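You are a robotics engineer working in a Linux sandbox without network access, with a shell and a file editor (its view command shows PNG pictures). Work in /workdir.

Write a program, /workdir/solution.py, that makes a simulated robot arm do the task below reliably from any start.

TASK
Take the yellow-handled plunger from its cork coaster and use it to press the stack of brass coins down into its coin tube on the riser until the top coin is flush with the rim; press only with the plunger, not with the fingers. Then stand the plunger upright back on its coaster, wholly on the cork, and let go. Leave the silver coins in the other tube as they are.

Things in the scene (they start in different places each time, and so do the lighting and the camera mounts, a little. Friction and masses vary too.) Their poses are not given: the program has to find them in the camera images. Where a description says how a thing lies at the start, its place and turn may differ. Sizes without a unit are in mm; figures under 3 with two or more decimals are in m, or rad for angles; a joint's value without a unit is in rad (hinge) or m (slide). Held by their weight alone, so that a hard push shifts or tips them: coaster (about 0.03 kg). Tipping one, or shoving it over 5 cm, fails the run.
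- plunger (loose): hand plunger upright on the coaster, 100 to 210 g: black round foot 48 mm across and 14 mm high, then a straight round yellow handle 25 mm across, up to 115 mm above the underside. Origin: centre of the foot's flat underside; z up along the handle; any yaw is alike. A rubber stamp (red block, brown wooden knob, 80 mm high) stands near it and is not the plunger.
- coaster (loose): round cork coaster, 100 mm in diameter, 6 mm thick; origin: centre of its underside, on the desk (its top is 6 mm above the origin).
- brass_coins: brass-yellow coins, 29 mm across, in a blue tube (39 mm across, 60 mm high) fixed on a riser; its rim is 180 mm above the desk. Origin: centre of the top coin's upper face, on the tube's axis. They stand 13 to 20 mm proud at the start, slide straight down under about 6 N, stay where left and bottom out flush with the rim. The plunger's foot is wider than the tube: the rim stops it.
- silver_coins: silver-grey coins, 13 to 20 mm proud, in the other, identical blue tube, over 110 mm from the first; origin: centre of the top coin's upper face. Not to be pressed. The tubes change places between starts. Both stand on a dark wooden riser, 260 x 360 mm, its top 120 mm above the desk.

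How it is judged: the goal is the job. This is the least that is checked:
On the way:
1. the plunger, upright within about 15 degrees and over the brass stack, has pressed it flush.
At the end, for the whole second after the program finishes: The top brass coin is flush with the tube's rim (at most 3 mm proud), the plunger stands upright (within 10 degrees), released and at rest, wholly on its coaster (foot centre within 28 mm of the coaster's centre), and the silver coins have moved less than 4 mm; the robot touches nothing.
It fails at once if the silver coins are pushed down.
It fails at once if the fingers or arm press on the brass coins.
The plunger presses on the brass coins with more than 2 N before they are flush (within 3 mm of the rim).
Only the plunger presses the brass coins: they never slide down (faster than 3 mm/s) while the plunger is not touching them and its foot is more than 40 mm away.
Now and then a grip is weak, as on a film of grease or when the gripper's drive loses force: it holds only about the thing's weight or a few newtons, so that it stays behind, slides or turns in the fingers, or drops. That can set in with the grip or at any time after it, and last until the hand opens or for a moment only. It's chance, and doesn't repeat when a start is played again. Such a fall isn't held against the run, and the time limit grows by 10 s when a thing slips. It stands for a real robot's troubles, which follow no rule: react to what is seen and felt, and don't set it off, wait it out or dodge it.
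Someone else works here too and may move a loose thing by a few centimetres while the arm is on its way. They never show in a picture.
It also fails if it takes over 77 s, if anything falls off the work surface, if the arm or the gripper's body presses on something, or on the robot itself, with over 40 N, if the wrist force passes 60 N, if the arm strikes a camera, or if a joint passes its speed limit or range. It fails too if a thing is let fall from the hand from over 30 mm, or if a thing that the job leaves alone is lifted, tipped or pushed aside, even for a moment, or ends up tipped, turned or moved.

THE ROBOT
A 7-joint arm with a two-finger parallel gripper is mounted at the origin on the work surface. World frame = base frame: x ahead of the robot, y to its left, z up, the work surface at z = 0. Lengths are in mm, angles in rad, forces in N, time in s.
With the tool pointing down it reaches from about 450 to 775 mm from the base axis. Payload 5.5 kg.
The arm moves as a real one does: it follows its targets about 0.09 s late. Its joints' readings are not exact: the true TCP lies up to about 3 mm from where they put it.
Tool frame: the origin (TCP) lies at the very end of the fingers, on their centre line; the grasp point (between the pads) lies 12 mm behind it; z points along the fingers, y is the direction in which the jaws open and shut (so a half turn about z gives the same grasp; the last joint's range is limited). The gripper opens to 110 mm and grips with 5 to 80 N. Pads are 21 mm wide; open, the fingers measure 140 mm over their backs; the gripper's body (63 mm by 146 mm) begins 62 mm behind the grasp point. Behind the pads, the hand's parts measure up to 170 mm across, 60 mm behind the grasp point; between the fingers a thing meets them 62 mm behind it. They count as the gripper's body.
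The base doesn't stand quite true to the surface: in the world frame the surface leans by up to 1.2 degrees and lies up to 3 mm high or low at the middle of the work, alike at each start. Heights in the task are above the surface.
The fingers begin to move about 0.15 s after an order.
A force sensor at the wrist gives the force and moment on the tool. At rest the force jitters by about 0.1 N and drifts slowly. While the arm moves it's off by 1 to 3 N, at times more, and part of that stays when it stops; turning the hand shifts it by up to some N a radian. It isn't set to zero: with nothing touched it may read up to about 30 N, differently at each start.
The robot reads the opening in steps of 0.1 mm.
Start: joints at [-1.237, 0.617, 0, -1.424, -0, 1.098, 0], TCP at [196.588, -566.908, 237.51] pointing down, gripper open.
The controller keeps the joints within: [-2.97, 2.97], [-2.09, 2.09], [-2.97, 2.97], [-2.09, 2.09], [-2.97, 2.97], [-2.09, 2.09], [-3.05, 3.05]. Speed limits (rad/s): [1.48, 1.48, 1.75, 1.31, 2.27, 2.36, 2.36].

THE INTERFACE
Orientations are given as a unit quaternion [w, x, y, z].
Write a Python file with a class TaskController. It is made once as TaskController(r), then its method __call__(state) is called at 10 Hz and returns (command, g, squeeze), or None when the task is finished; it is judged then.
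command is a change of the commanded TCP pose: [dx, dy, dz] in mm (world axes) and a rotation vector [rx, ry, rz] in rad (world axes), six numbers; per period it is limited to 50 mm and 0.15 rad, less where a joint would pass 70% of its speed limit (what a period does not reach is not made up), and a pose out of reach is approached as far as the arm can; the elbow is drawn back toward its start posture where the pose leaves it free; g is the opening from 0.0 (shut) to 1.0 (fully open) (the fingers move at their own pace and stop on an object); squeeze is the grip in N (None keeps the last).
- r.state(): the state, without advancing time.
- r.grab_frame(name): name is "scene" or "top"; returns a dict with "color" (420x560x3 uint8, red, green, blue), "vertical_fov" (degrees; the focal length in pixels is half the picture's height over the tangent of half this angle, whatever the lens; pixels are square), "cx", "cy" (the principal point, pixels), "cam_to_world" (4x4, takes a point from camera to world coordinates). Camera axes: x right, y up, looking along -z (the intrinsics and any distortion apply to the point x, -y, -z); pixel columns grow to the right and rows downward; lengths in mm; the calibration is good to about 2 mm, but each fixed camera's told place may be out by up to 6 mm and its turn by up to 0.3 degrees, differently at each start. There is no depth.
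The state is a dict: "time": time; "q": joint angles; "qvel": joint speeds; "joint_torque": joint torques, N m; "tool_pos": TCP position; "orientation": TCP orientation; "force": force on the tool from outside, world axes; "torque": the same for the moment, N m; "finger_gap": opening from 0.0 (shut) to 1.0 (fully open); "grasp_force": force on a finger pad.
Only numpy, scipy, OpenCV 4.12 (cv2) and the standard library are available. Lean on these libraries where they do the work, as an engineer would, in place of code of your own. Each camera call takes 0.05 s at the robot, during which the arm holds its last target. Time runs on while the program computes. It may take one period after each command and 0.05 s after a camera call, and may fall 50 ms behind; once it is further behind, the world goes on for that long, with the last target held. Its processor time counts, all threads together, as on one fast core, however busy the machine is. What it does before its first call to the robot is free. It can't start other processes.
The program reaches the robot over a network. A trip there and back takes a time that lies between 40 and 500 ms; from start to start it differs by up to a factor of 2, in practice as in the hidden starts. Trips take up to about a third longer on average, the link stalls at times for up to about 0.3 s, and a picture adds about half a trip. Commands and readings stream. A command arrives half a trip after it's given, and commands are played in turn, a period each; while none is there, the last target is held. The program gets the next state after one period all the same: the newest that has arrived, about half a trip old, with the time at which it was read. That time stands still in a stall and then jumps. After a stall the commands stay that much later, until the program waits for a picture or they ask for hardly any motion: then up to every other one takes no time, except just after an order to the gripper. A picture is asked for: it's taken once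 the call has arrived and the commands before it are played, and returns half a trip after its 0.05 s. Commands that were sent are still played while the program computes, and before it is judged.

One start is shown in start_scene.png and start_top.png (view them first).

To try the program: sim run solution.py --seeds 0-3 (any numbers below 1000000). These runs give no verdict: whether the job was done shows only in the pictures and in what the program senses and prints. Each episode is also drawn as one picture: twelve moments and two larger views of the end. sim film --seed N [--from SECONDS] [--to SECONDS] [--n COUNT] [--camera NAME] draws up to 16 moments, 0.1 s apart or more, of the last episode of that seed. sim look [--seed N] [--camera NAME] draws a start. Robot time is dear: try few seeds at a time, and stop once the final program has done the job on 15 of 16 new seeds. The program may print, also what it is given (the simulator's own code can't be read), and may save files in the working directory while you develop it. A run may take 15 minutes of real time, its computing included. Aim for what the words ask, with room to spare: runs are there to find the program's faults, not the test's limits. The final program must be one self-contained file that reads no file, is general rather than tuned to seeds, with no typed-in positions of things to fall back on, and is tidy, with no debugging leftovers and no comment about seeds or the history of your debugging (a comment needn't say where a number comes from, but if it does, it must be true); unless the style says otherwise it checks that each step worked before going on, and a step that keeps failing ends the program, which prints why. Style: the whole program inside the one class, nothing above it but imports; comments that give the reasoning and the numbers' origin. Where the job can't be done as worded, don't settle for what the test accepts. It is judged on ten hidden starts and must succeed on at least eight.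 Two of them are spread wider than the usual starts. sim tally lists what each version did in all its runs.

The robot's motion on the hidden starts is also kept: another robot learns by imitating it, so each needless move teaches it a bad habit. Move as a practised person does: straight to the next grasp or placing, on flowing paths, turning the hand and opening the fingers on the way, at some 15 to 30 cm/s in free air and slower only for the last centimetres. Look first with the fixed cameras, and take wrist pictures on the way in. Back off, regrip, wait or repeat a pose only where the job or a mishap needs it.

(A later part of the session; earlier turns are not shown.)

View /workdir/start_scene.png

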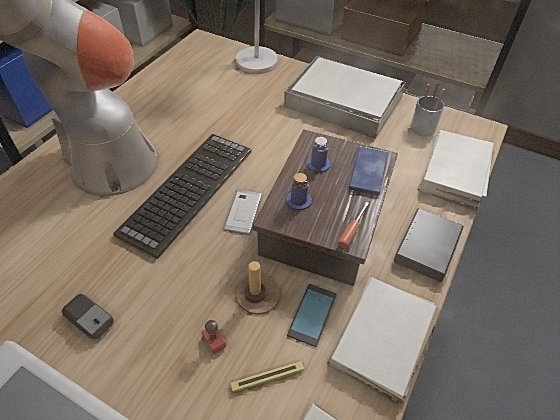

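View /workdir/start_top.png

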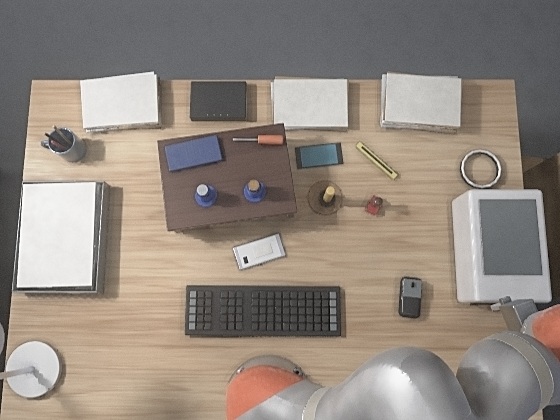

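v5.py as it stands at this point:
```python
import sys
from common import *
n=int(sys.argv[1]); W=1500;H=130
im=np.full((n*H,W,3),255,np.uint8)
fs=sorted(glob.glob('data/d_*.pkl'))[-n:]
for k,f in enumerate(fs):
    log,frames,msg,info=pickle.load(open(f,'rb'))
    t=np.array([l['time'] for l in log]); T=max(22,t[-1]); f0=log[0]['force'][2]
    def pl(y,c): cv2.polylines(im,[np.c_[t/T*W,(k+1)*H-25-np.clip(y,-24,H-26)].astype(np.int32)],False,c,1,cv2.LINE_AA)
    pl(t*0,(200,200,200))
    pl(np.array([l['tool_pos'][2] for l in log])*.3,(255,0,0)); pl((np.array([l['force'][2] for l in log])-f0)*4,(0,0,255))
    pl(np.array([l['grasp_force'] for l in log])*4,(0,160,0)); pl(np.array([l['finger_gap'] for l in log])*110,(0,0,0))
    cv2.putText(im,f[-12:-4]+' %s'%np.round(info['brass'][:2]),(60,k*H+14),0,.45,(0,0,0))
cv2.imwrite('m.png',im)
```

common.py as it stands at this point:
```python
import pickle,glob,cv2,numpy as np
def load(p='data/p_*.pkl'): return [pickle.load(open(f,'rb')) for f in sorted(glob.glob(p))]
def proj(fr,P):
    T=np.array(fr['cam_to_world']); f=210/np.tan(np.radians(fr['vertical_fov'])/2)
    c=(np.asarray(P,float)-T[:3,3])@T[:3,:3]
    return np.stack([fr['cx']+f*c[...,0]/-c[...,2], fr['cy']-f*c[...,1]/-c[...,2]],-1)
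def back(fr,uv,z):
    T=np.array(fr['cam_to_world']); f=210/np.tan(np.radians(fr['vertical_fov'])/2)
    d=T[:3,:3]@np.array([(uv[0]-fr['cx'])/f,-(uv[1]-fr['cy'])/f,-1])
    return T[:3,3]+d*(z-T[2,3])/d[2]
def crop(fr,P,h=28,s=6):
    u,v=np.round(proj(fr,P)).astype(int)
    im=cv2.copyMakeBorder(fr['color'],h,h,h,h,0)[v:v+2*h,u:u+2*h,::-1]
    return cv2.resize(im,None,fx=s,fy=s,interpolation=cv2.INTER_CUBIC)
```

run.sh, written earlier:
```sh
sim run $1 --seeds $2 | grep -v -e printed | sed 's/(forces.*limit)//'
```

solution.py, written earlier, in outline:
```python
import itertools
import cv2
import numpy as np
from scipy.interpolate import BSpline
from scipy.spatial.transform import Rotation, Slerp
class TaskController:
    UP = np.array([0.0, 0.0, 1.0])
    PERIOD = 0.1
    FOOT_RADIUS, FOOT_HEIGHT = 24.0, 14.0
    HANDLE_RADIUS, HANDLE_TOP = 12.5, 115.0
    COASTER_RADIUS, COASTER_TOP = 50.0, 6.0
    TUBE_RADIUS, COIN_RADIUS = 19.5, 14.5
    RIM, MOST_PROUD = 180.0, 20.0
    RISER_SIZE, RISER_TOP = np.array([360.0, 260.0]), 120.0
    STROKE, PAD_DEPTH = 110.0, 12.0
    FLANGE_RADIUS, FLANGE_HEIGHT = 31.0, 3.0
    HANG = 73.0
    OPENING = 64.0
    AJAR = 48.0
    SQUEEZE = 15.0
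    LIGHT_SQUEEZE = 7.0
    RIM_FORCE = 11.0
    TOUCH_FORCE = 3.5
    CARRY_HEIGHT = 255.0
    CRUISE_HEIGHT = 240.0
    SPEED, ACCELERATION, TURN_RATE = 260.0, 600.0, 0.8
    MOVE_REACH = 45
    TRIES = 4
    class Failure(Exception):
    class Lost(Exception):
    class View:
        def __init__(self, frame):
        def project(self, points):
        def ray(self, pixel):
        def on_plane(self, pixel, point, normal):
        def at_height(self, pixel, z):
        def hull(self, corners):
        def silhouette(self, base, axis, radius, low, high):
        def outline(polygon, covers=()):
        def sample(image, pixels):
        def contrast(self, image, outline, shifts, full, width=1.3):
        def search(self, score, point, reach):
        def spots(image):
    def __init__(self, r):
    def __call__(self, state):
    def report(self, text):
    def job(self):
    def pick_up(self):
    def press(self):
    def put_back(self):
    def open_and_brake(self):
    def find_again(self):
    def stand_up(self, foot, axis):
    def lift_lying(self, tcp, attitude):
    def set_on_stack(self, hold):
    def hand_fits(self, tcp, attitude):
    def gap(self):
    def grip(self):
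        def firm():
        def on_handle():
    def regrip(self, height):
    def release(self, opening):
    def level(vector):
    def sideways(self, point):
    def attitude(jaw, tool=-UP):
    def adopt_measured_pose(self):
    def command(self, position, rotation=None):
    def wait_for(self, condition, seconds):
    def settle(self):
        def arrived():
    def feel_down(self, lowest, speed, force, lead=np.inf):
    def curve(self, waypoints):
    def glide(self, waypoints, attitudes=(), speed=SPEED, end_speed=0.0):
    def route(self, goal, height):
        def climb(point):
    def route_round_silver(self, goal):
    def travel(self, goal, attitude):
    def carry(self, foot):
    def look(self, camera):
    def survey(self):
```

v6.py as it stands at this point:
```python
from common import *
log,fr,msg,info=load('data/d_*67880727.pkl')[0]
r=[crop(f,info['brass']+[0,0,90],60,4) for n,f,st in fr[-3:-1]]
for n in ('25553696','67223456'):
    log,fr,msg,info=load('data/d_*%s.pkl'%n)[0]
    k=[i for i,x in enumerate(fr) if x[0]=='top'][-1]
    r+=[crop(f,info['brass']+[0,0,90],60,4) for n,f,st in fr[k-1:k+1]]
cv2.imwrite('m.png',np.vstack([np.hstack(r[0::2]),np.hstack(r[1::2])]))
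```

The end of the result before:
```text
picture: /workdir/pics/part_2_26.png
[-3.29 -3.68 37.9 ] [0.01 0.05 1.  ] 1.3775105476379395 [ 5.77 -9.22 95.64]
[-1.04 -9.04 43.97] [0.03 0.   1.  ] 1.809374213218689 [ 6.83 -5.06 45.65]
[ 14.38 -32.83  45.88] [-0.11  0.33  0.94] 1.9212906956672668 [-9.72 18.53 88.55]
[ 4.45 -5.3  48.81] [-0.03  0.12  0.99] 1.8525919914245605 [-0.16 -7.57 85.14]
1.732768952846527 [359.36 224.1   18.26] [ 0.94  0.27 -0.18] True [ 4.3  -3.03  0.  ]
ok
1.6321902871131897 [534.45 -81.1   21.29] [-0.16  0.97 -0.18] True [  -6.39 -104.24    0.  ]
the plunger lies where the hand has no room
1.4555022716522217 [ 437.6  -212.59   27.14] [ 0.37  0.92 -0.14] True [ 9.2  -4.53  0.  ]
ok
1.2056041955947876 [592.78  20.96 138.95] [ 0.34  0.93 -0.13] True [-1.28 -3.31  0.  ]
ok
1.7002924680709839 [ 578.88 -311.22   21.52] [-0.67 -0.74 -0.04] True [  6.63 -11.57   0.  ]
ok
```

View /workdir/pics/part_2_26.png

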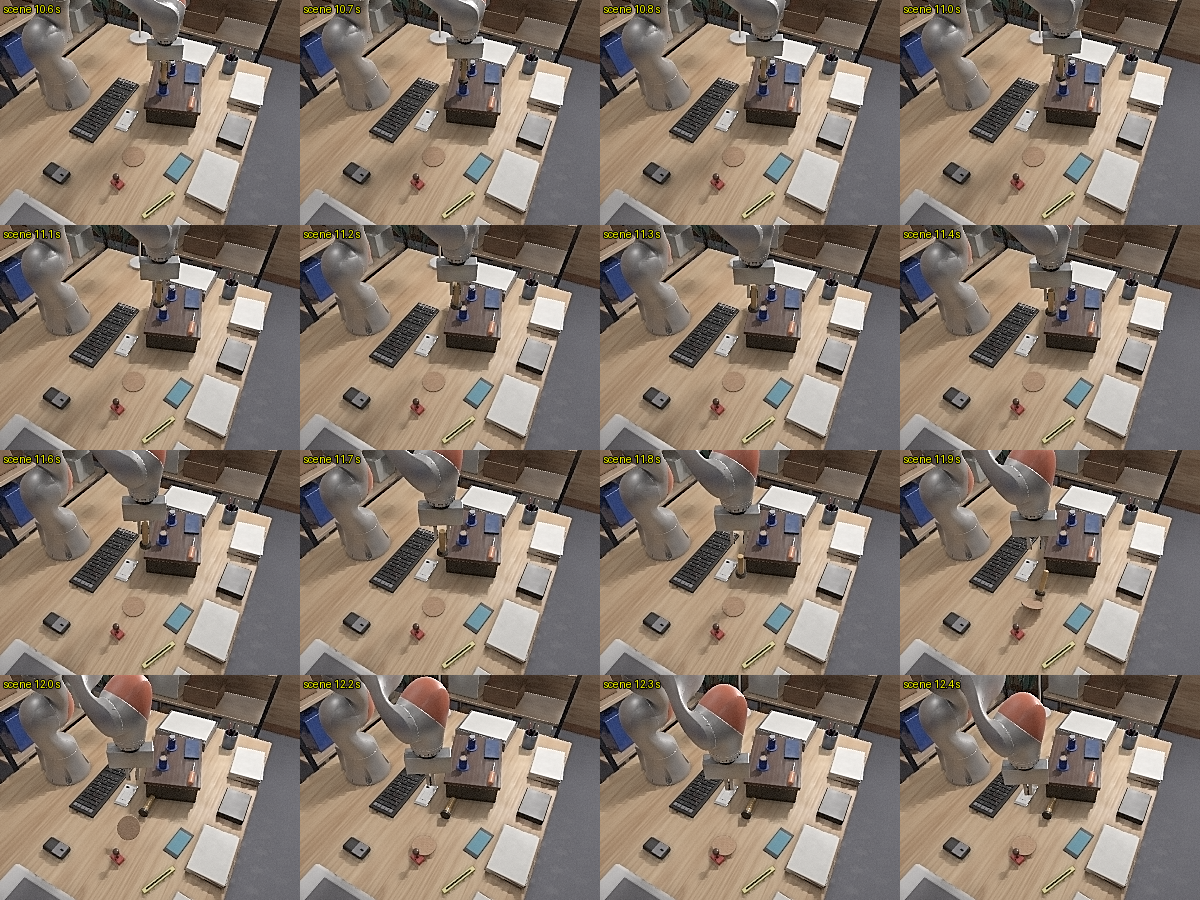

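```bash
cd /workdir; cat solution.py wrap.txt inj.txt > dev.py; rm -f q/*; touch q/1_out_0.75; sh run.sh dev.py 21;  touch q/1_back_0.8; sh run.sh dev.py 24; python3 v5.py 2; sed -n 135,470p solution.py; awk 'length>110' solution.py | wc -l; wc -l solution.py
```

View /workdir/m.png

```text
seed 21: stopped at 77.00 s: out of time (77.0 s, 1.83 s of it while the program computed)
  peaks : {'wrist_N': 35.32, 'joint_speed': 0.56}
      0.7 s  plunger at [ 513. -197.    6.], brass at [540. 326. 178.], silver at [543. 176. 179.]
    MODE ['out', '0.75']
      8.6 s  the plunger has left the fingers
     14.9 s  found the plunger at [358. 223.  19.], tilted by 101 degrees
     46.8 s  stood the plunger on the brass stack
     56.5 s  the plunger has moved by 32 mm
     58.3 s  the fingers closed on nothing
     62.1 s  the fingers closed on nothing
     68.3 s  found the plunger at [529. 376.  84.], tilted by 13 degrees
seed 21 drawn, picture: /workdir/pics/film_51_21.png
1 run
seed 24: ran (63.57 s, 1.16 s of it while the program computed)
  peaks : {'wrist_N': 28.64, 'joint_speed': 0.46}
      0.6 s  plunger at [ 587. -145.    6.], brass at [559.  79. 179.], silver at [578. 222. 177.]
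    MODE ['back', '0.8']
      8.1 s  foot seen -1.4 mm aside and +2.3 mm up
     10.6 s  pressed flush: hard stop -1.1 mm from the rim as seen
     12.0 s  the plunger has left the fingers
     16.5 s  found the plunger at [ 434. -211.   25.], tilted by 96 degrees
     46.3 s  stood the plunger on the brass stack
     58.4 s  foot seen -0.4 mm aside and -1.7 mm up
     61.8 s  the plunger stands 3 mm from the coaster's centre
     61.8 s  done
    min grip ratio 0.00 99593630.pkl
seed 24 drawn, picture: /workdir/pics/film_52_24.png
1 run

            A step saturates near `full`, so one strong edge cannot outvote the whole shape.
            """
            points, normals = outline
            if len(points) == 0:
                return np.zeros(len(shifts))
            edge, flank = shifts[:, None] + points, width * normals
            step = self.sample(image, edge - flank) - self.sample(image, edge + flank)
            return np.tanh(step / full).mean(axis=1)

        def search(self, score, point, reach):
            """The best pixel for a point within `reach` pixels, to a fifth of one, and its score."""
            best = np.zeros(2)
            for span, pitch in ((reach, 1.0), (1.0, 0.2)):
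                grid = np.arange(-span, span + pitch / 2, pitch)
                shifts = best + np.stack(np.meshgrid(grid, grid), axis=-1).reshape(-1, 2)
                scores = score(shifts)
                best = shifts[scores.argmax()]
            return self.project(point) + best, float(scores.max())

        @staticmethod
        def spots(image):
            """The dozen strongest spots about as wide as the handle or a tube in a colour map."""
            band = cv2.GaussianBlur(image, (0, 0), 3) - cv2.GaussianBlur(image, (0, 0), 6)
            peak = (band == cv2.dilate(band, np.ones((21, 21)))) & (band > 0.01)
            rows, columns = np.nonzero(peak)
            return np.c_[columns, rows][np.argsort(-band[rows, columns])[:12]].astype(float)

    def __init__(self, r):
        self.robot = r
        self.state = None
        self.push = 0.0             # upward force that has lasted for two readings
        self.position = None        # commanded TCP pose, kept by adding up the commands
        self.rotation = None
        self.last_step = np.zeros(3)
        self.opening = self.STROKE
        self.squeeze = self.SQUEEZE
        self.holding = False
        self.flush = False
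        self.first = {}             # each camera's picture of the start, with its place corrected
        self.lookout = None         # a place for the hand from which it hides nothing
        self.plunger = None         # centre of the foot's underside, where it last stood
        self.coaster = None         # centre of the cork's top
        self.brass = None           # centres of the two rims
        self.silver = None
        self.brass_pixels = None    # the brass tube's rim in the scene and the top picture
        self.riser = None           # centre and heading; only looked for after a fall
        self.jaw = None             # direction in which the jaws open while working
        self.commands = self.job()

    def __call__(self, state):
        # A stall of the link jerks the arm and leaves a spike in a single reading.
        if self.state is not None and state["time"] > self.state["time"]:
            self.push = min(state["force"][2], self.state["force"][2])
        self.state = state
        try:
            return next(self.commands, None)
        except self.Failure as reason:
            self.report(f"stopped: {reason}")
            return None

    def report(self, text):
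        print(f"{self.state['time']:5.1f} s  {text}")

    # ------------------------------------------------------------------ the job

    def job(self):
        self.adopt_measured_pose()
        self.lookout = self.position.copy()
        self.survey()
        for attempt in range(self.TRIES):
            try:
                if attempt > 0:
                    yield from self.find_again()
                yield from self.pick_up()
                if not self.flush:
                    yield from self.press()
                yield from self.put_back()
                self.report("done")
                return
            except self.Lost as sign:
                self.report(sign)
                yield from self.open_and_brake()
        raise self.Failure(f"the plunger was lost or misplaced {self.TRIES} times")

    def pick_up(self):
        """Goes above the handle, looks whether it is still there, and grips it."""
        self.opening, self.squeeze = self.OPENING, self.SQUEEZE
        # After a fall the plunger may stand where the jaws only fit when turned.
        for degrees in (0, 30, -30, 60, 90):
            attitude = Rotation.from_euler("z", degrees, degrees=True) * self.attitude(self.jaw)
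            if self.hand_fits(self.plunger + self.HANG * self.UP, attitude):
                break
        else:
            raise self.Failure("the plunger stands where the hand has no room")
        # 20 mm over the handle is more than the desk's lean and the arm's error together.
        above = (self.HANDLE_TOP + 20) * self.UP
        yield from self.travel(self.plunger + above, attitude)
        view = self.look("scene")
        seen = self.standing_plunger(view, self.MOVE_REACH)
        if seen is None:
            raise self.Lost("the plunger is not below the hand")
        if np.linalg.norm(seen - self.coaster) < 2 * self.COASTER_RADIUS:
            self.track_coaster(view)
        moved = np.linalg.norm(seen - self.plunger)
        self.plunger = seen
        waypoints = [seen + self.HANG * self.UP]
        if moved > 8:
            # Line up first, so that the fingers come down on both sides of the handle.
            self.report(f"the plunger has moved by {moved:.0f} mm")
            waypoints = [seen + above, seen + above - 10 * self.UP] + waypoints
        yield from self.glide(waypoints, speed=150)
        yield from self.grip()

    def press(self):
        """Carries the plunger over the brass stack and pushes until the rim stops it."""
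        unslid = self.brass[2] + self.HANG
        for _ in range(self.TRIES):
            # 40 mm over the rim the foot is still 20 mm clear of the tallest stack.
            yield from self.carry(self.brass + 40 * self.UP)
            seat = self.aim(self.look("scene"), self.brass)
            hard = self.state["force"][2] + self.RIM_FORCE
            self.plunger = self.brass.copy()
            # The picture gives the rim's height to a few mm, hence the margins: the coins are
            # met and pushed at 20 mm/s, and only the rim is crept up to.
            yield from self.glide([seat + (self.MOST_PROUD + 5) * self.UP], speed=100, end_speed=20)
            yield from self.feel_down(seat[2] + 4, 20, hard)
            yield from self.feel_down(seat[2] - 8, 7, hard)
            # The readings lag the commands by up to 0.8 s.
            stopped = yield from self.wait_for(lambda: self.push >= hard, 0.8)
            stop = self.state["tool_pos"][2]
            if not stopped:
                # The hand went well past the rim's height, so the handle slid in a weak grip.
                # The plunger stands on the stack, 0 to 20 mm proud, and is taken again there.
                self.report("the handle slid while pressing")
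                yield from self.regrip(unslid + 8)
            elif stop > seat[2] + 9:
                # That is nearer to an unpressed stack (13 mm or more) than to the rim.
                self.report(f"stopped hard {stop - seat[2]:.0f} mm above the rim")
            else:
                # The coins give way at 6 N until they are flush, so this stop is the rim.
                self.flush = True
                self.report(f"pressed flush: hard stop {stop - seat[2]:+.1f} mm from the rim as seen")
                if stop > unslid + 15:
                    self.report("the handle has slid too far down for the way back")
                    yield from self.regrip(unslid)
                return
        raise self.Failure("the brass coins could not be pressed flush")

    def put_back(self):
        """Carries the plunger to the coaster, stands it on the middle, lets go and checks."""
        # 50 mm up, the foot clears the cork after any slide and hides little of its edge.
        yield from self.carry(self.coaster + 50 * self.UP)
        view = self.look("scene")
        if not self.track_coaster(view):
            self.report("the coaster is not to be seen; going by its last place")
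        seat = self.aim(view, self.coaster)
        touch = self.state["force"][2] + self.TOUCH_FORCE
        self.plunger = self.coaster.copy()
        near = seat + 6 * self.UP
        lined_up = np.r_[seat[:2], (self.position[2] + near[2]) / 2]
        yield from self.glide([lined_up, near], speed=120, end_speed=10)
        self.squeeze = self.LIGHT_SQUEEZE
        # A weak grip slides without a clear touch; 10 mm past the seat the foot is down anyway.
        yield from self.feel_down(seat[2] - 10, 10, touch)
        yield from self.release(self.AJAR)
        yield from self.glide([np.r_[seat[:2], self.coaster[2] + self.HANDLE_TOP + 35]], speed=200)

        view = self.look("scene")
        seen = self.standing_plunger(view, 20)
        if seen is None:
            raise self.Lost("the plunger has not stayed upright on the coaster")
        if not self.track_coaster(view):
            raise self.Failure("the plunger stands, but no coaster is to be seen under it")
        self.plunger = seen
        off_centre = np.linalg.norm(self.plunger - self.coaster)
        self.report(f"the plunger stands {off_centre:.0f} mm from the coaster's centre")
        # The foot is wholly on the cork up to 26 mm; 6 mm are kept for the measurement.
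        if off_centre > 20:
            raise self.Lost("that is too near the edge")

    # ------------------------------------------------------------------ after a mishap

    def open_and_brake(self):
        self.holding = False
        self.opening = self.OPENING
        step = self.last_step
        for share in (0.6, 0.3, 0.0):
            yield from self.command(self.position + share * step)

    def find_again(self):
        """Finds a lost plunger, first where it last stood, and leaves it standing upright."""
        seen = self.standing_plunger(self.look("scene"), 8)
        if seen is not None and np.linalg.norm(seen - self.plunger) < 12:
            return
        # One camera cannot tell how high it has landed, and the arm is in the other's way.
        self.riser = self.find_riser()
        yield from self.travel(self.lookout, self.attitude(self.jaw))
        # Lying, it rests on the foot's edge and the handle's end: atan(11.5 / 101) = 0.113.
        lying = Rotation.from_euler("yz", [(np.pi / 2 + 0.113, heading) for heading
                                           in np.radians(np.arange(0, 360, 20))]).apply(self.UP)
        views = self.look_for_changes()
        score, foot, axis, _ = self.find_plunger(views, [self.UP, *lying])
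        if score == 0:
            raise self.Failure("the plunger is nowhere to be seen")
        foot, axis = self.refine_plunger(views, foot, axis)
        tilt = np.degrees(np.arccos(axis[2]))
        self.report(f"found the plunger at {np.round(foot)}, tilted by {tilt:.0f} degrees")
        if tilt < 15:
            self.plunger = foot
        elif tilt > 70:
            yield from self.stand_up(foot, axis)
        else:
            raise self.Failure("the plunger leans on something and cannot be gripped safely")

    def stand_up(self, foot, axis):
        """Grips the lying plunger from above and stands it on the brass stack.

        With the plunger upright the hand then lies nearly level, and only up there has it room.
        """
        heading = self.level(axis)
        jaw = np.cross(self.UP, heading)
        # Of the two equal grasps, the one nearer the middle of the last joint's range.
        jaw *= np.copysign(1, jaw @ self.sideways(foot))
        # The level hand is to point across the arm's reach and toward the scene camera, which
        # then sees the plunger in front of it.
        side = self.sideways(self.brass)
        forward = side * np.copysign(1, side @ (self.first["scene"].eye - self.brass))
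        yaw = Rotation.from_euler("z", np.arctan2(np.cross(heading, forward)[2], heading @ forward))
        turn = Rotation.align_vectors(self.UP, yaw.apply(axis))[0] * yaw
        # A hold high on the handle, leaning toward its end, keeps the level hand above the
        # silver; a low and steep one needs less room where the plunger lies.
        for along, lean in itertools.product((88, 72, 56, 40), np.radians([12, 25, 0])):
            tool = -np.cos(lean) * self.UP - np.sin(lean) * heading
            grasp, hold = self.attitude(jaw, tool), along * axis + self.PAD_DEPTH * tool
            if self.hand_fits(foot + hold, grasp) and self.hand_fits(self.brass + turn.apply(hold), turn * grasp):
                break
        else:
            raise self.Failure("the plunger lies where the hand has no room")
        yield from self.lift_lying(foot + hold, grasp)
        # Turning by way of the middle of the last joint's range never runs into its ends.
        way = [self.attitude(side), self.attitude(yaw.apply(jaw)), turn * grasp]
        yield from self.glide(self.route_round_silver(self.brass + 45 * self.UP + turn.apply(hold)), way)
        yield from self.settle()
        yield from self.set_on_stack(turn.apply(hold))
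        # Over the handle's end, the fingers are free to turn back.
        clear = np.r_[self.position[:2], self.plunger[2] + self.HANDLE_TOP + 35]
        yield from self.glide([clear], speed=150)
        yield from self.glide([clear + 15 * self.UP], [way[1], way[0], self.attitude(self.jaw)])
        yield from self.settle()

    def lift_lying(self, tcp, attitude):
        """The lying handle's middle is only 16 mm up, so the fingertips feel for the ground."""
        self.opening, self.squeeze = self.OPENING, self.SQUEEZE
        # In a trial the ground was met 11 mm higher than the cameras put it.
        yield from self.travel(tcp + 19 * self.UP, attitude)
        yield from self.settle()
        # The arm was measured at up to 55 N/mm, so a lead of 0.7 mm keeps the touch near 40 N at worst.
        yield from self.feel_down(tcp[2] - 2, 3, self.state["force"][2] + self.TOUCH_FORCE, lead=0.7)
        yield from self.glide([self.position + 2.5 * self.UP])
        yield from self.grip()
        yield from self.glide([np.r_[self.position[:2], self.CRUISE_HEIGHT]])

    def set_on_stack(self, hold):
        """Stands the plunger on the brass stack; `hold` leads from its foot to the TCP."""
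        views = self.look_for_changes()
        foot, axis = self.refine_plunger(views, self.position - hold, self.UP)
        straighten = Rotation.align_vectors(self.UP, axis)[0]
        # Foot and rim are triangulated alike, so the cameras' errors drop out of their difference.
        rim = self.triangulate(views, self.brass_pixels)[0]
        seat = self.position + rim - foot + straighten.apply(hold) - hold
        touch = self.state["force"][2] + self.TOUCH_FORCE
        yield from self.glide([seat + (self.MOST_PROUD + 8) * self.UP], [straighten * self.rotation], 60)
        yield from self.feel_down(seat[2] - 10, 10, touch)
        yield from self.release(self.OPENING)
        self.plunger = self.brass + np.clip(self.position[2] - seat[2], 0, self.MOST_PROUD) * self.UP
        self.report("stood the plunger on the brass stack")

    def hand_fits(self, tcp, attitude):
        """Whether the arm reaches this pose with the open hand clear of the riser and the tubes."""
        if self.riser is None:
            return True
        # From the start pose: the wrist is 284 mm behind the fingertips. With the shoulder 360 mm
        # up and links of 420 and 400 mm, the elbow's range keeps it 412 to 820 mm away.
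        wrist = tcp + attitude.apply([0, 0, -284]) - 360 * self.UP
        backs = self.OPENING / 2 + 15
        fingers = np.mgrid[-11:11:3j, -backs:backs:7j, 0:0:1j]
        body = np.mgrid[-32:32:5j, -85:85:11j, -140:-72:4j]
        # The last link and the wrist are taken as 110 and 140 mm across.
        link = np.mgrid[-55:55:7j, -55:55:7j, -200:-146:3j]
        joint = np.mgrid[-70:70:7j, -70:70:7j, -340:-220:5j]
        local = np.vstack([part.reshape(3, -1).T for part in (fingers, body, link, joint)])
        points = tcp + attitude.apply(local)
        centre, heading = self.riser
        on_riser = np.abs(Rotation.from_euler("z", -heading).apply(points - centre)[:, :2])
        # Fingertips about level with the riser's top are meant to touch it; the rest stays above.
        lowest = self.RISER_TOP + np.where(local[:, 2] == 0, -25, 15)
        struck = (on_riser < self.RISER_SIZE / 2 + 5).all(axis=1) & (points[:, 2] < lowest)
        for rim in (self.brass, self.silver):
            near = np.linalg.norm((points - rim)[:, :2], axis=1) < self.TUBE_RADIUS + 8
            struck |= near & (points[:, 2] < rim[2] + self.MOST_PROUD + 6)
        return 415 < np.linalg.norm(wrist) < 800 and not struck.any()

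    # ------------------------------------------------------------------ the fingers

    def gap(self):
        return self.state["finger_gap"] * self.STROKE

    def grip(self):
        """Closes on the handle; a grip that falls short of its force is taken again."""
        def firm():
            return self.state["grasp_force"] > 0.7 * self.squeeze

        def on_handle():
            return abs(self.gap() - 2 * self.HANDLE_RADIUS) < 3

        for _ in range(self.TRIES):
            self.opening = 0.0
            # 1.5 s cover the slowest link, a stall and the fingers' travel.
            yield from self.wait_for(lambda: firm() and on_handle() or self.gap() < self.HANDLE_RADIUS, 1.5)
            if firm() and on_handle():
                self.holding = True
                return
            if self.gap() < self.HANDLE_RADIUS:
                raise self.Lost("the fingers closed on nothing")
            self.report(f"poor grip: {self.state['grasp_force']:.1f} N at {self.gap():.1f} mm")
            yield from self.release(self.AJAR)
        raise self.Failure("the fingers get no firm grip on the handle")

    def regrip(self, height):
        """Takes the plunger, which stands on the stack, again with the fingertips at a height."""
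        yield from self.release(self.AJAR)
        yield from self.glide([np.r_[self.position[:2], height]], speed=100)
        yield from self.grip()

    def release(self, opening):
1
822 solution.py
```

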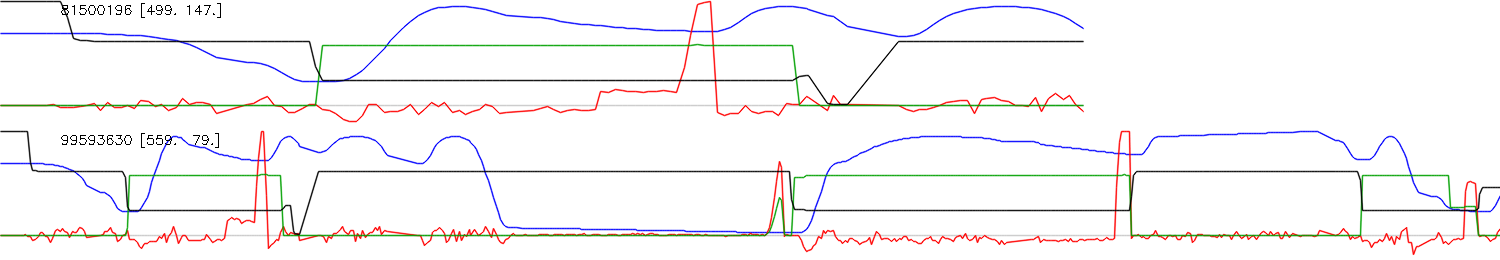

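```bash
cd /workdir; sim film --seed 21 --from 44 --to 59 --n 16 --camera scene
```

View /workdir/pics/film_51_21.png

View /workdir/pics/part_3_21.png

```text
picture: /workdir/pics/part_3_21.png
```

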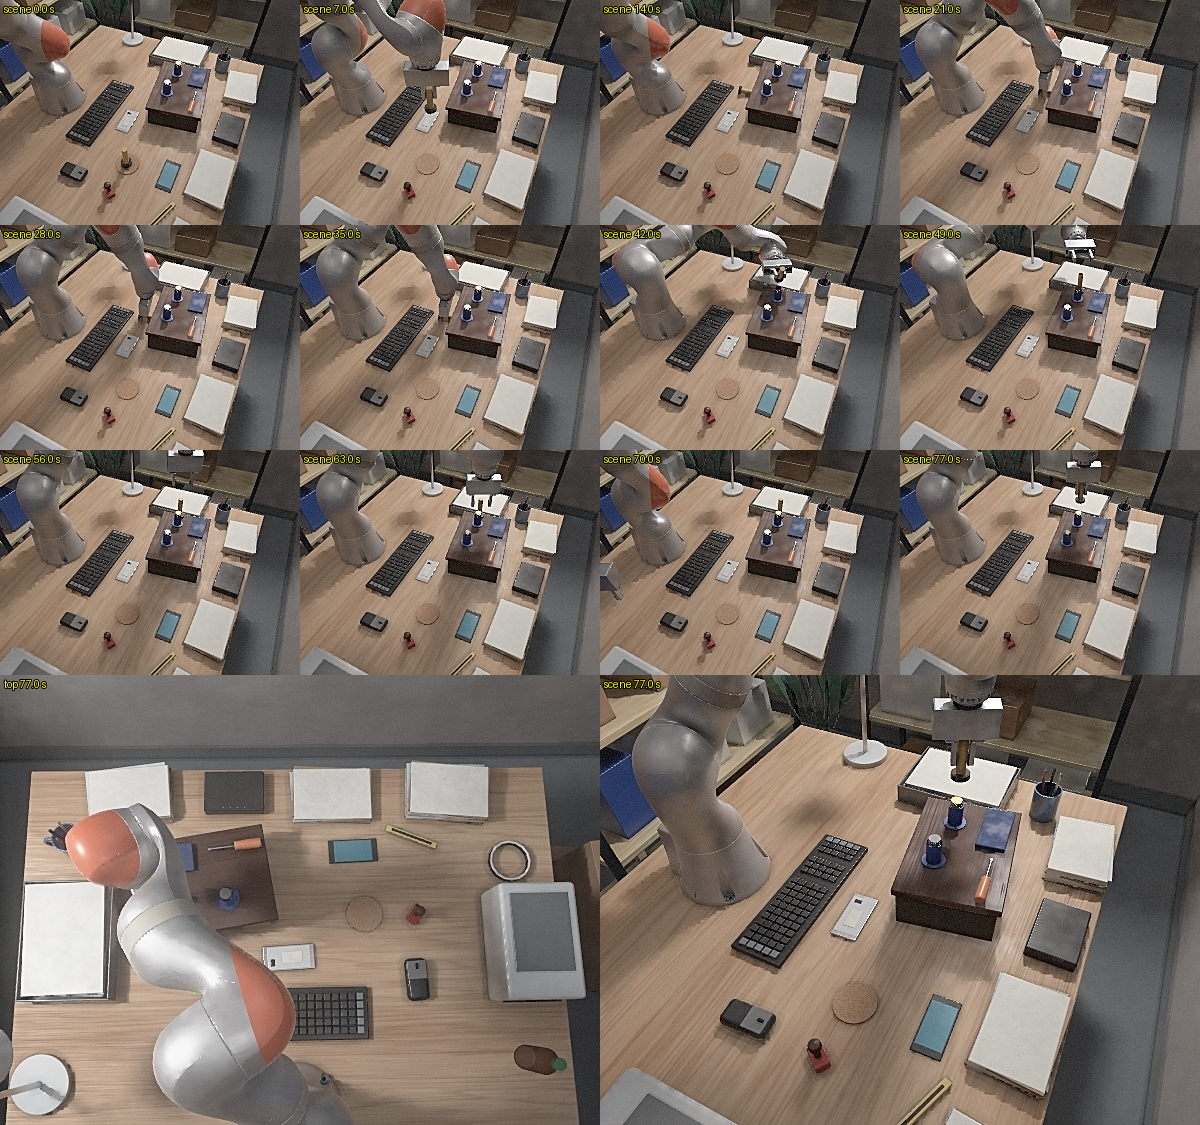

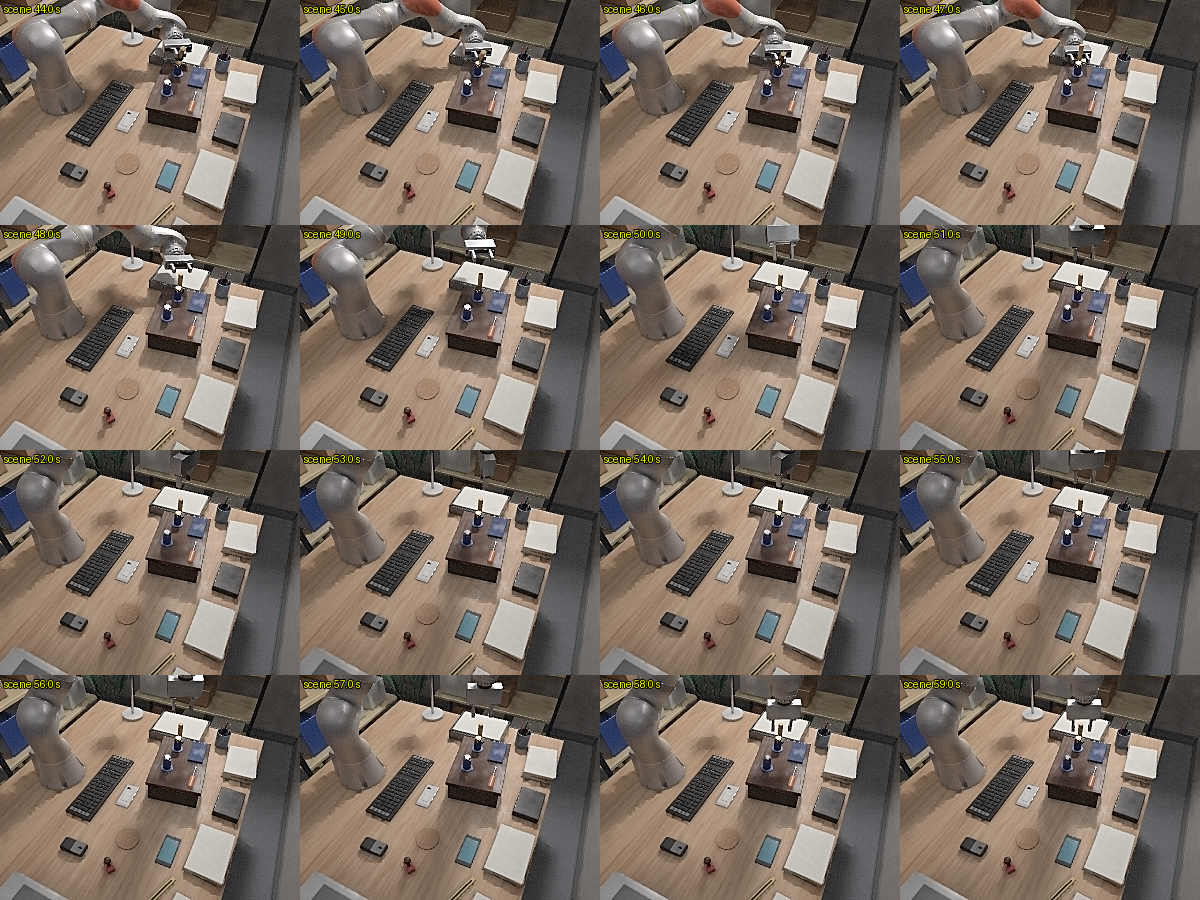

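```bash
cd /workdir; cat > stop.txt <<'E'

_B3=TaskController
class TaskController(_B3):
    def refine_plunger(s,v,f,a):
        r=super().refine_plunger(v,f,a); print('refine',f,'->',r,s.triangulate(v,s.brass_pixels)); return r
    def set_on_stack(s,h):
        print('hold',h)
        yield from super().set_on_stack(h)
        raise s.Failure('dev stop')
E
cat solution.py wrap.txt inj.txt stop.txt > dev.py; rm -f q/*; touch q/1_out_0.75; sh run.sh dev.py 21; cat > v6.py <<'E'
from common import *
log,fr,msg,info=pickle.load(open(sorted(glob.glob('data/d_*'))[-1],'rb'))
cv2.imwrite('m.png',np.hstack([crop(f,info['brass']+[0,0,60],55,5) for n,f,st in fr[-3:]]))
np.set_printoptions(precision=1,suppress=True)
for l in log[-45::2]: print('%.1f'%l['time'],l['cmd'],l['tool_pos'],l['force'],round(l['finger_gap']*110,1),np.round(l['q'],2))
E
python3 v6.py
```

View /workdir/m.png

```text
seed 21: ran (48.51 s, 1.04 s of it while the program computed)
  peaks : {'wrist_N': 34.93, 'joint_speed': 0.56}
      0.7 s  plunger at [ 513. -197.    6.], brass at [540. 326. 178.], silver at [543. 176. 179.]
    MODE ['out', '0.75']
      8.6 s  the plunger has left the fingers
    refine [360.47002016 221.32541456  19.76010416] -> (array([359.94659747, 222.4938898 ,  19.37493198]), array([ 0.93490781,  0.30479505, -0.18178934])) (array([538.52295506, 329.67204412, 174.48383149]), np.float64(1.116603724019879))
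     14.9 s  found the plunger at [360. 222.  19.], tilted by 100 degrees
    hold [  6.10137802 -10.10021612  42.18147212]
    refine [540.15335135 326.29794713 222.71574673] -> (array([542.69726266, 298.01519601, 264.12218727]), array([0.16836152, 0.17796062, 0.96952793])) (array([538.52295506, 329.67204412, 174.48383149]), np.float64(1.116603724019879))
     46.6 s  stood the plunger on the brass stack
     46.6 s  stopped: dev stop
    min grip ratio 0.00 26117617.pkl
seed 21 drawn, picture: /workdir/pics/film_53_21.png
1 run
41.1 [545.8 316.  274.1] [538.  311.5 299.7] [-4.9  4.8 -0.5] 24.6 [ 1.2  1.  -0.5 -1.2 -0.8  1.5  2.1]
41.4 [546.2 316.2 267.3] [542.8 314.1 289. ] [-3.9  5.4 -0.6] 24.6 [ 1.2  1.1 -0.5 -1.2 -0.8  1.6  2.2]
41.6 [546.3 316.2 264.9] [545.3 315.5 278. ] [-3.8  3.4 -2.1] 24.6 [ 1.2  1.2 -0.5 -1.1 -0.9  1.6  2.2]
41.8 [546.3 316.2 264.9] [546.1 316.  269.3] [-5.   4.4 -1.8] 24.6 [ 1.2  1.3 -0.6 -1.1 -0.9  1.7  2.2]
41.9 [546.3 316.2 264.9] [546.2 316.2 265.7] [-4.2  4.2 -1.2] 24.6 [ 1.2  1.3 -0.6 -1.1 -0.9  1.7  2.2]
43.2 [545.  318.9 257.7] [546.3 316.2 264.8] [-4.7  4.2 -1.1] 24.6 [ 1.2  1.4 -0.6 -1.1 -0.9  1.7  2.2]
43.4 [543.1 323.1 246.7] [546.2 316.2 264.8] [-4.6  4.3 -1.2] 24.6 [ 1.2  1.4 -0.6 -1.1 -0.9  1.7  2.2]
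43.6 [541.1 327.3 235.8] [545.7 317.5 261.5] [-4.5  3.9 -0.8] 24.6 [ 1.2  1.4 -0.6 -1.1 -0.9  1.7  2.2]
43.8 [539.2 331.4 224.8] [543.7 321.6 250.5] [-5.3  4.  -1.7] 24.6 [ 1.2  1.4 -0.6 -1.1 -0.9  1.7  2.2]
44.0 [537.3 335.6 213.9] [541.9 325.6 240. ] [-4.   4.2 -0.3] 24.6 [ 1.2  1.4 -0.6 -1.  -0.9  1.7  2.3]
44.2 [535.4 339.7 203.2] [539.9 330.  228.6] [-5.4  4.3 -0.8] 24.6 [ 1.2  1.4 -0.6 -1.  -0.8  1.7  2.3]
44.4 [535.  340.4 200.2] [538.  333.9 218.1] [-5.3  4.2 -2.2] 24.6 [ 1.2  1.4 -0.6 -1.  -0.8  1.7  2.4]
44.6 [535.  340.4 198.2] [536.1 338.1 207.3] [-4.6  3.8 -1.1] 24.6 [ 1.2  1.5 -0.6 -0.9 -0.8  1.7  2.4]
44.8 [535.  340.4 196.2] [535.1 340.3 201.1] [-4.9  4.1 -1.5] 24.6 [ 1.2  1.5 -0.6 -0.9 -0.8  1.7  2.4]
45.0 [535.  340.4 194.2] [535.  340.4 199.2] [-4.5  4.2 -1.2] 24.6 [ 1.2  1.5 -0.6 -0.9 -0.8  1.7  2.4]
45.2 [535.  340.4 192.2] [535.  340.4 196.9] [-4.8  3.6 -1.2] 24.6 [ 1.2  1.5 -0.6 -0.9 -0.8  1.7  2.4]
45.4 [535.  340.4 190.2] [535.  340.4 194.8] [-4.3  4.1 -1.4] 24.6 [ 1.2  1.5 -0.6 -0.9 -0.8  1.7  2.4]
45.6 [535.  340.4 188.2] [535.  340.4 192.8] [-4.9  3.9 -1.4] 24.6 [ 1.2  1.5 -0.6 -0.9 -0.8  1.7  2.4]
45.8 [535.  340.4 186.2] [535.  340.4 191. ] [-4.   4.4 -0.6] 24.6 [ 1.2  1.5 -0.6 -0.9 -0.8  1.7  2.4]
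46.0 [535.  340.4 185.2] [535.  340.4 189.8] [-3.9  4.2 12.5] 24.6 [ 1.2  1.5 -0.6 -0.9 -0.8  1.7  2.4]
46.2 [535.  340.4 185.2] [535.  340.4 188.6] [-14.3  11.6  21.6] 24.6 [ 1.2  1.5 -0.6 -0.9 -0.8  1.7  2.4]
46.4 [535.  340.4 185.2] [534.6 340.9 186.2] [-15.4  14.6  13.2] 24.6 [ 1.2  1.5 -0.6 -0.9 -0.8  1.7  2.4]
46.6 [535.  340.4 185.2] [535.  340.4 185.2] [-4.4  4.1 -0.2] 59.2 [ 1.2  1.5 -0.6 -0.9 -0.8  1.7  2.4]
```

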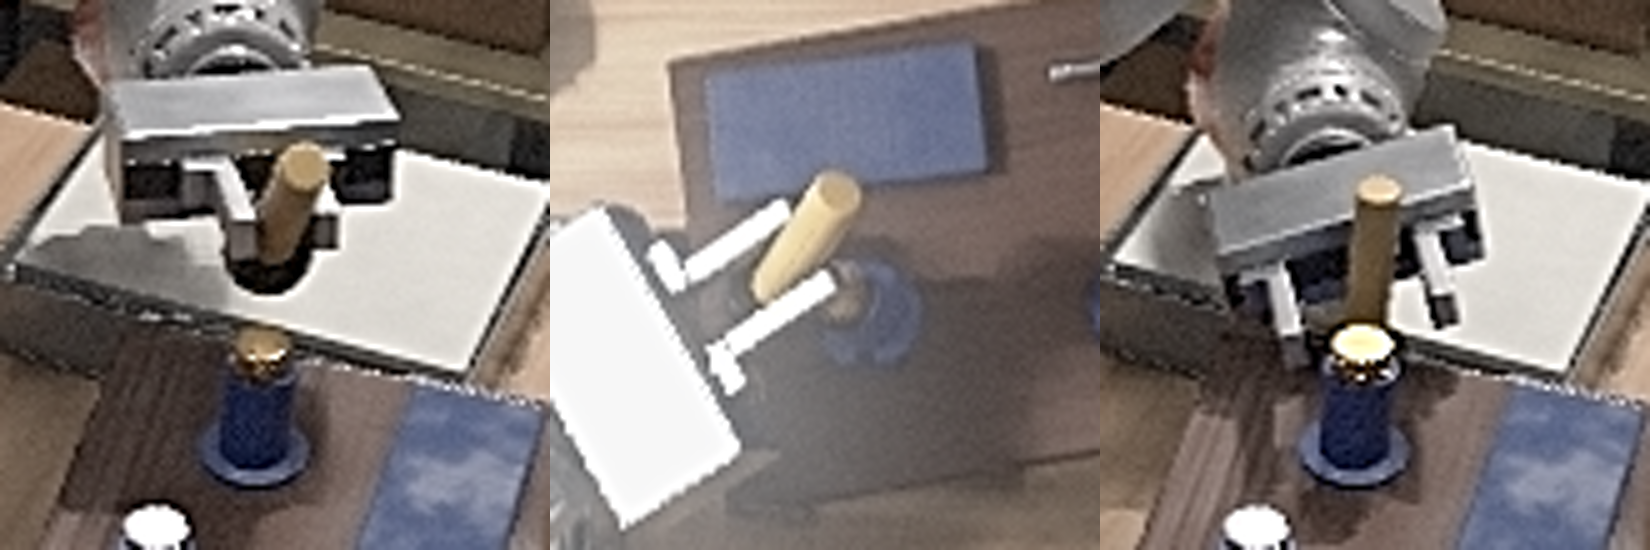

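```bash
cd /workdir; python3 - <<'E'
s=open('solution.py').read()
def rep(a,b):
    global s
    assert s.count(a)==1,a
    s=s.replace(a,b)
rep("""        touch = self.state["force"][2] + self.TOUCH_FORCE
        yield from self.glide([seat + (self.MOST_PROUD + 8) * self.UP], [straighten * self.rotation], 60)
""","""        attitude = straighten * self.rotation
        # A true fit runs between the pads, give or take their half width and the cameras' error.
        pads = self.position + self.rotation.apply([0, 0, -self.PAD_DEPTH])
        if np.linalg.norm(np.cross(pads - foot, axis)) > 20 or not self.hand_fits(seat, attitude):
            raise self.Failure("the plunger has turned too far in the fingers to be stood up")
        touch = self.state["force"][2] + self.TOUCH_FORCE
        yield from self.glide([seat + (self.MOST_PROUD + 8) * self.UP], [attitude], speed=60)
""")
rep("""        for attempt in range(self.TRIES):
            try:
                if attempt > 0:
                    yield from self.find_again()
""","""        slipped = False
        for attempt in range(self.TRIES):
            try:
                if attempt > 0 and not (slipped and self.stayed_behind()):
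                    yield from self.find_again()
""")
rep("""                self.report(sign)
""","""                self.report(sign)
                slipped = self.holding
""")
rep('''    def find_again(self):
        """Finds a lost plunger, first where it last stood, and leaves it standing upright."""
        seen = self.standing_plunger(self.look("scene"), 8)
        if seen is not None and np.linalg.norm(seen - self.plunger) < 12:
            return
''','''    def stayed_behind(self):
        """Whether a plunger that slid out of the fingers still stands where it was taken from."""
        seen = self.standing_plunger(self.look("scene"), 8)
        return seen is not None and np.linalg.norm(seen - self.plunger) < 12

    def find_again(self):
        """Finds a lost plunger wherever it has landed, and leaves it standing upright."""
''')
rep("# In a trial the ground was met 11 mm higher than the cameras put it.","# The cameras' errors and the desk's lean can put the ground over 10 mm higher than seen.")
rep("""            if self.hand_fits(foot + hold, grasp) and self.hand_fits(self.brass + turn.apply(hold), turn * grasp):
""","""            standing = self.brass + turn.apply(hold)
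            if self.hand_fits(foot + hold, grasp) and self.hand_fits(standing, turn * grasp):
""")
rep("self.route_round_silver(self.brass + 45 * self.UP + turn.apply(hold))","self.route_round_silver(standing + 45 * self.UP)")
open('solution.py','w').write(s)
E
cat > t8.py <<'E'
from common import load
from solution import *
for n,al in(('67880727',88),('25553696',45),('67223456',88),('51162120',88),('99593630',88),('26117617',40)):
    log,fr,msg,info=load('data/d_*%s.pkl'%n)[0]; q=list(fr)
    class R:
        def grab_frame(s,n): return q.pop(0)[1]
        def state(s): return st
    st=log[0]; c=TaskController(R()); c.report=lambda t:0; c(st); c.riser=c.find_riser()
    k=[i for i,x in enumerate(fr) if x[0]=='top'][-1]; q[:]=fr[k-1:]; st=c.state=fr[k][2]; c.adopt_measured_pose()
    try: next(c.set_on_stack(c.position-c.brass-45*c.UP)); print(n,'ok')
    except c.Failure as e: print(n,e)
E
python3 t8.py; python3 -m pyflakes solution.py 2>&1 | head -3; sh run.sh solution.py 1000-1007
```

```text
67880727 ok
25553696 ok
67223456 ok
51162120 ok
99593630 ok
26117617 the plunger has turned too far in the fingers to be stood up
seed 1000: ran (17.87 s, 0.3 s of it while the program computed)
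  peaks : {'wrist_N': 26.15, 'joint_speed': 0.46}
      0.5 s  plunger at [ 395. -165.    6.], brass at [588. 276. 178.], silver at [607. 140. 179.]
      8.0 s  foot seen -5.9 mm aside and +7.0 mm up
      9.9 s  pressed flush: hard stop +2.7 mm from the rim as seen
     13.6 s  foot seen -1.6 mm aside and +4.3 mm up
     16.4 s  the plunger stands 1 mm from the coaster's centre
     16.4 s  done
seed 1001: ran (17.47 s, 0.26 s of it while the program computed)
  peaks : {'wrist_N': 34.05, 'joint_speed': 0.3}
      0.5 s  plunger at [ 553. -158.    6.], brass at [507. 109. 178.], silver at [534. 257. 178.]
      8.1 s  foot seen -1.0 mm aside and +4.2 mm up
     10.3 s  pressed flush: hard stop +0.2 mm from the rim as seen
     13.2 s  foot seen -2.3 mm aside and +5.8 mm up
     16.0 s  the plunger stands 1 mm from the coaster's centre
     16.0 s  done
seed 1002: ran (21.04 s, 0.28 s of it while the program computed)
  peaks : {'wrist_N': 30.0, 'joint_speed': 0.28}
      0.7 s  plunger at [ 577. -311.    6.], brass at [491. 321. 176.], silver at [499. 182. 175.]
      9.5 s  foot seen +0.9 mm aside and +8.2 mm up
     11.8 s  pressed flush: hard stop +0.7 mm from the rim as seen
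     16.3 s  foot seen -1.6 mm aside and +4.9 mm up
     19.6 s  the plunger stands 0 mm from the coaster's centre
     19.6 s  done
seed 1003: ran (21.49 s, 0.17 s of it while the program computed)
  peaks : {'wrist_N': 28.68, 'joint_speed': 0.28}
      0.7 s  plunger at [ 508. -316.    6.], brass at [591. 303. 178.], silver at [570. 163. 178.]
      9.1 s  foot seen +5.0 mm aside and +6.7 mm up
     11.7 s  pressed flush: hard stop -1.5 mm from the rim as seen
     16.2 s  foot seen -0.8 mm aside and +2.9 mm up
     20.1 s  the plunger stands 0 mm from the coaster's centre
     20.1 s  done
seed 1004: ran (20.34 s, 0.17 s of it while the program computed)
  peaks : {'wrist_N': 29.13, 'joint_speed': 0.35}
      0.7 s  plunger at [ 504. -215.    6.], brass at [524. 281. 178.], silver at [561. 120. 178.]
      8.9 s  foot seen -1.9 mm aside and +5.5 mm up
     11.5 s  pressed flush: hard stop -1.4 mm from the rim as seen
     15.6 s  foot seen -2.6 mm aside and +3.5 mm up
     18.9 s  the plunger stands 1 mm from the coaster's centre
     18.9 s  done
seed 1005: ran (20.42 s, 0.17 s of it while the program computed)
  peaks : {'wrist_N': 27.56, 'joint_speed': 0.29}
      0.6 s  plunger at [ 543. -252.    6.], brass at [460. 240. 177.], silver at [460.  84. 178.]
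      8.5 s  foot seen -5.6 mm aside and +2.6 mm up
     11.4 s  pressed flush: hard stop -4.1 mm from the rim as seen
     15.3 s  foot seen -5.5 mm aside and +3.8 mm up
     19.0 s  the plunger stands 2 mm from the coaster's centre
     19.0 s  done
seed 1006: ran (20.58 s, 0.23 s of it while the program computed)
  peaks : {'wrist_N': 26.99, 'joint_speed': 0.29}
      0.8 s  plunger at [ 501. -263.    6.], brass at [522. 289. 176.], silver at [470. 158. 177.]
      9.1 s  foot seen +1.2 mm aside and +7.0 mm up
     11.4 s  pressed flush: hard stop +0.7 mm from the rim as seen
     15.7 s  foot seen -1.4 mm aside and +2.7 mm up
     19.1 s  the plunger stands 1 mm from the coaster's centre
     19.1 s  done
seed 1007: ran (21.22 s, 0.26 s of it while the program computed)
  peaks : {'wrist_N': 28.15, 'joint_speed': 0.33}
      0.7 s  plunger at [ 641. -275.    6.], brass at [627. 263. 175.], silver at [556. 113. 176.]
      9.2 s  foot seen -0.6 mm aside and +4.2 mm up
     12.3 s  pressed flush: hard stop -4.7 mm from the rim as seen
     16.2 s  foot seen -2.9 mm aside and +9.0 mm up
     19.7 s  the plunger stands 1 mm from the coaster's centre
     19.7 s  done
seed 1000 drawn, picture: /workdir/pics/film_61_1000.png
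seed 1001 drawn, picture: /workdir/pics/film_61_1001.png
seed 1002 drawn, picture: /workdir/pics/film_61_1002.png
seed 1003 drawn, picture: /workdir/pics/film_61_1003.png
seed 1004 drawn, picture: /workdir/pics/film_61_1004.png
seed 1005 drawn, picture: /workdir/pics/film_61_1005.png
seed 1006 drawn, picture: /workdir/pics/film_61_1006.png
seed 1007 drawn, picture: /workdir/pics/film_61_1007.png
8 run
```

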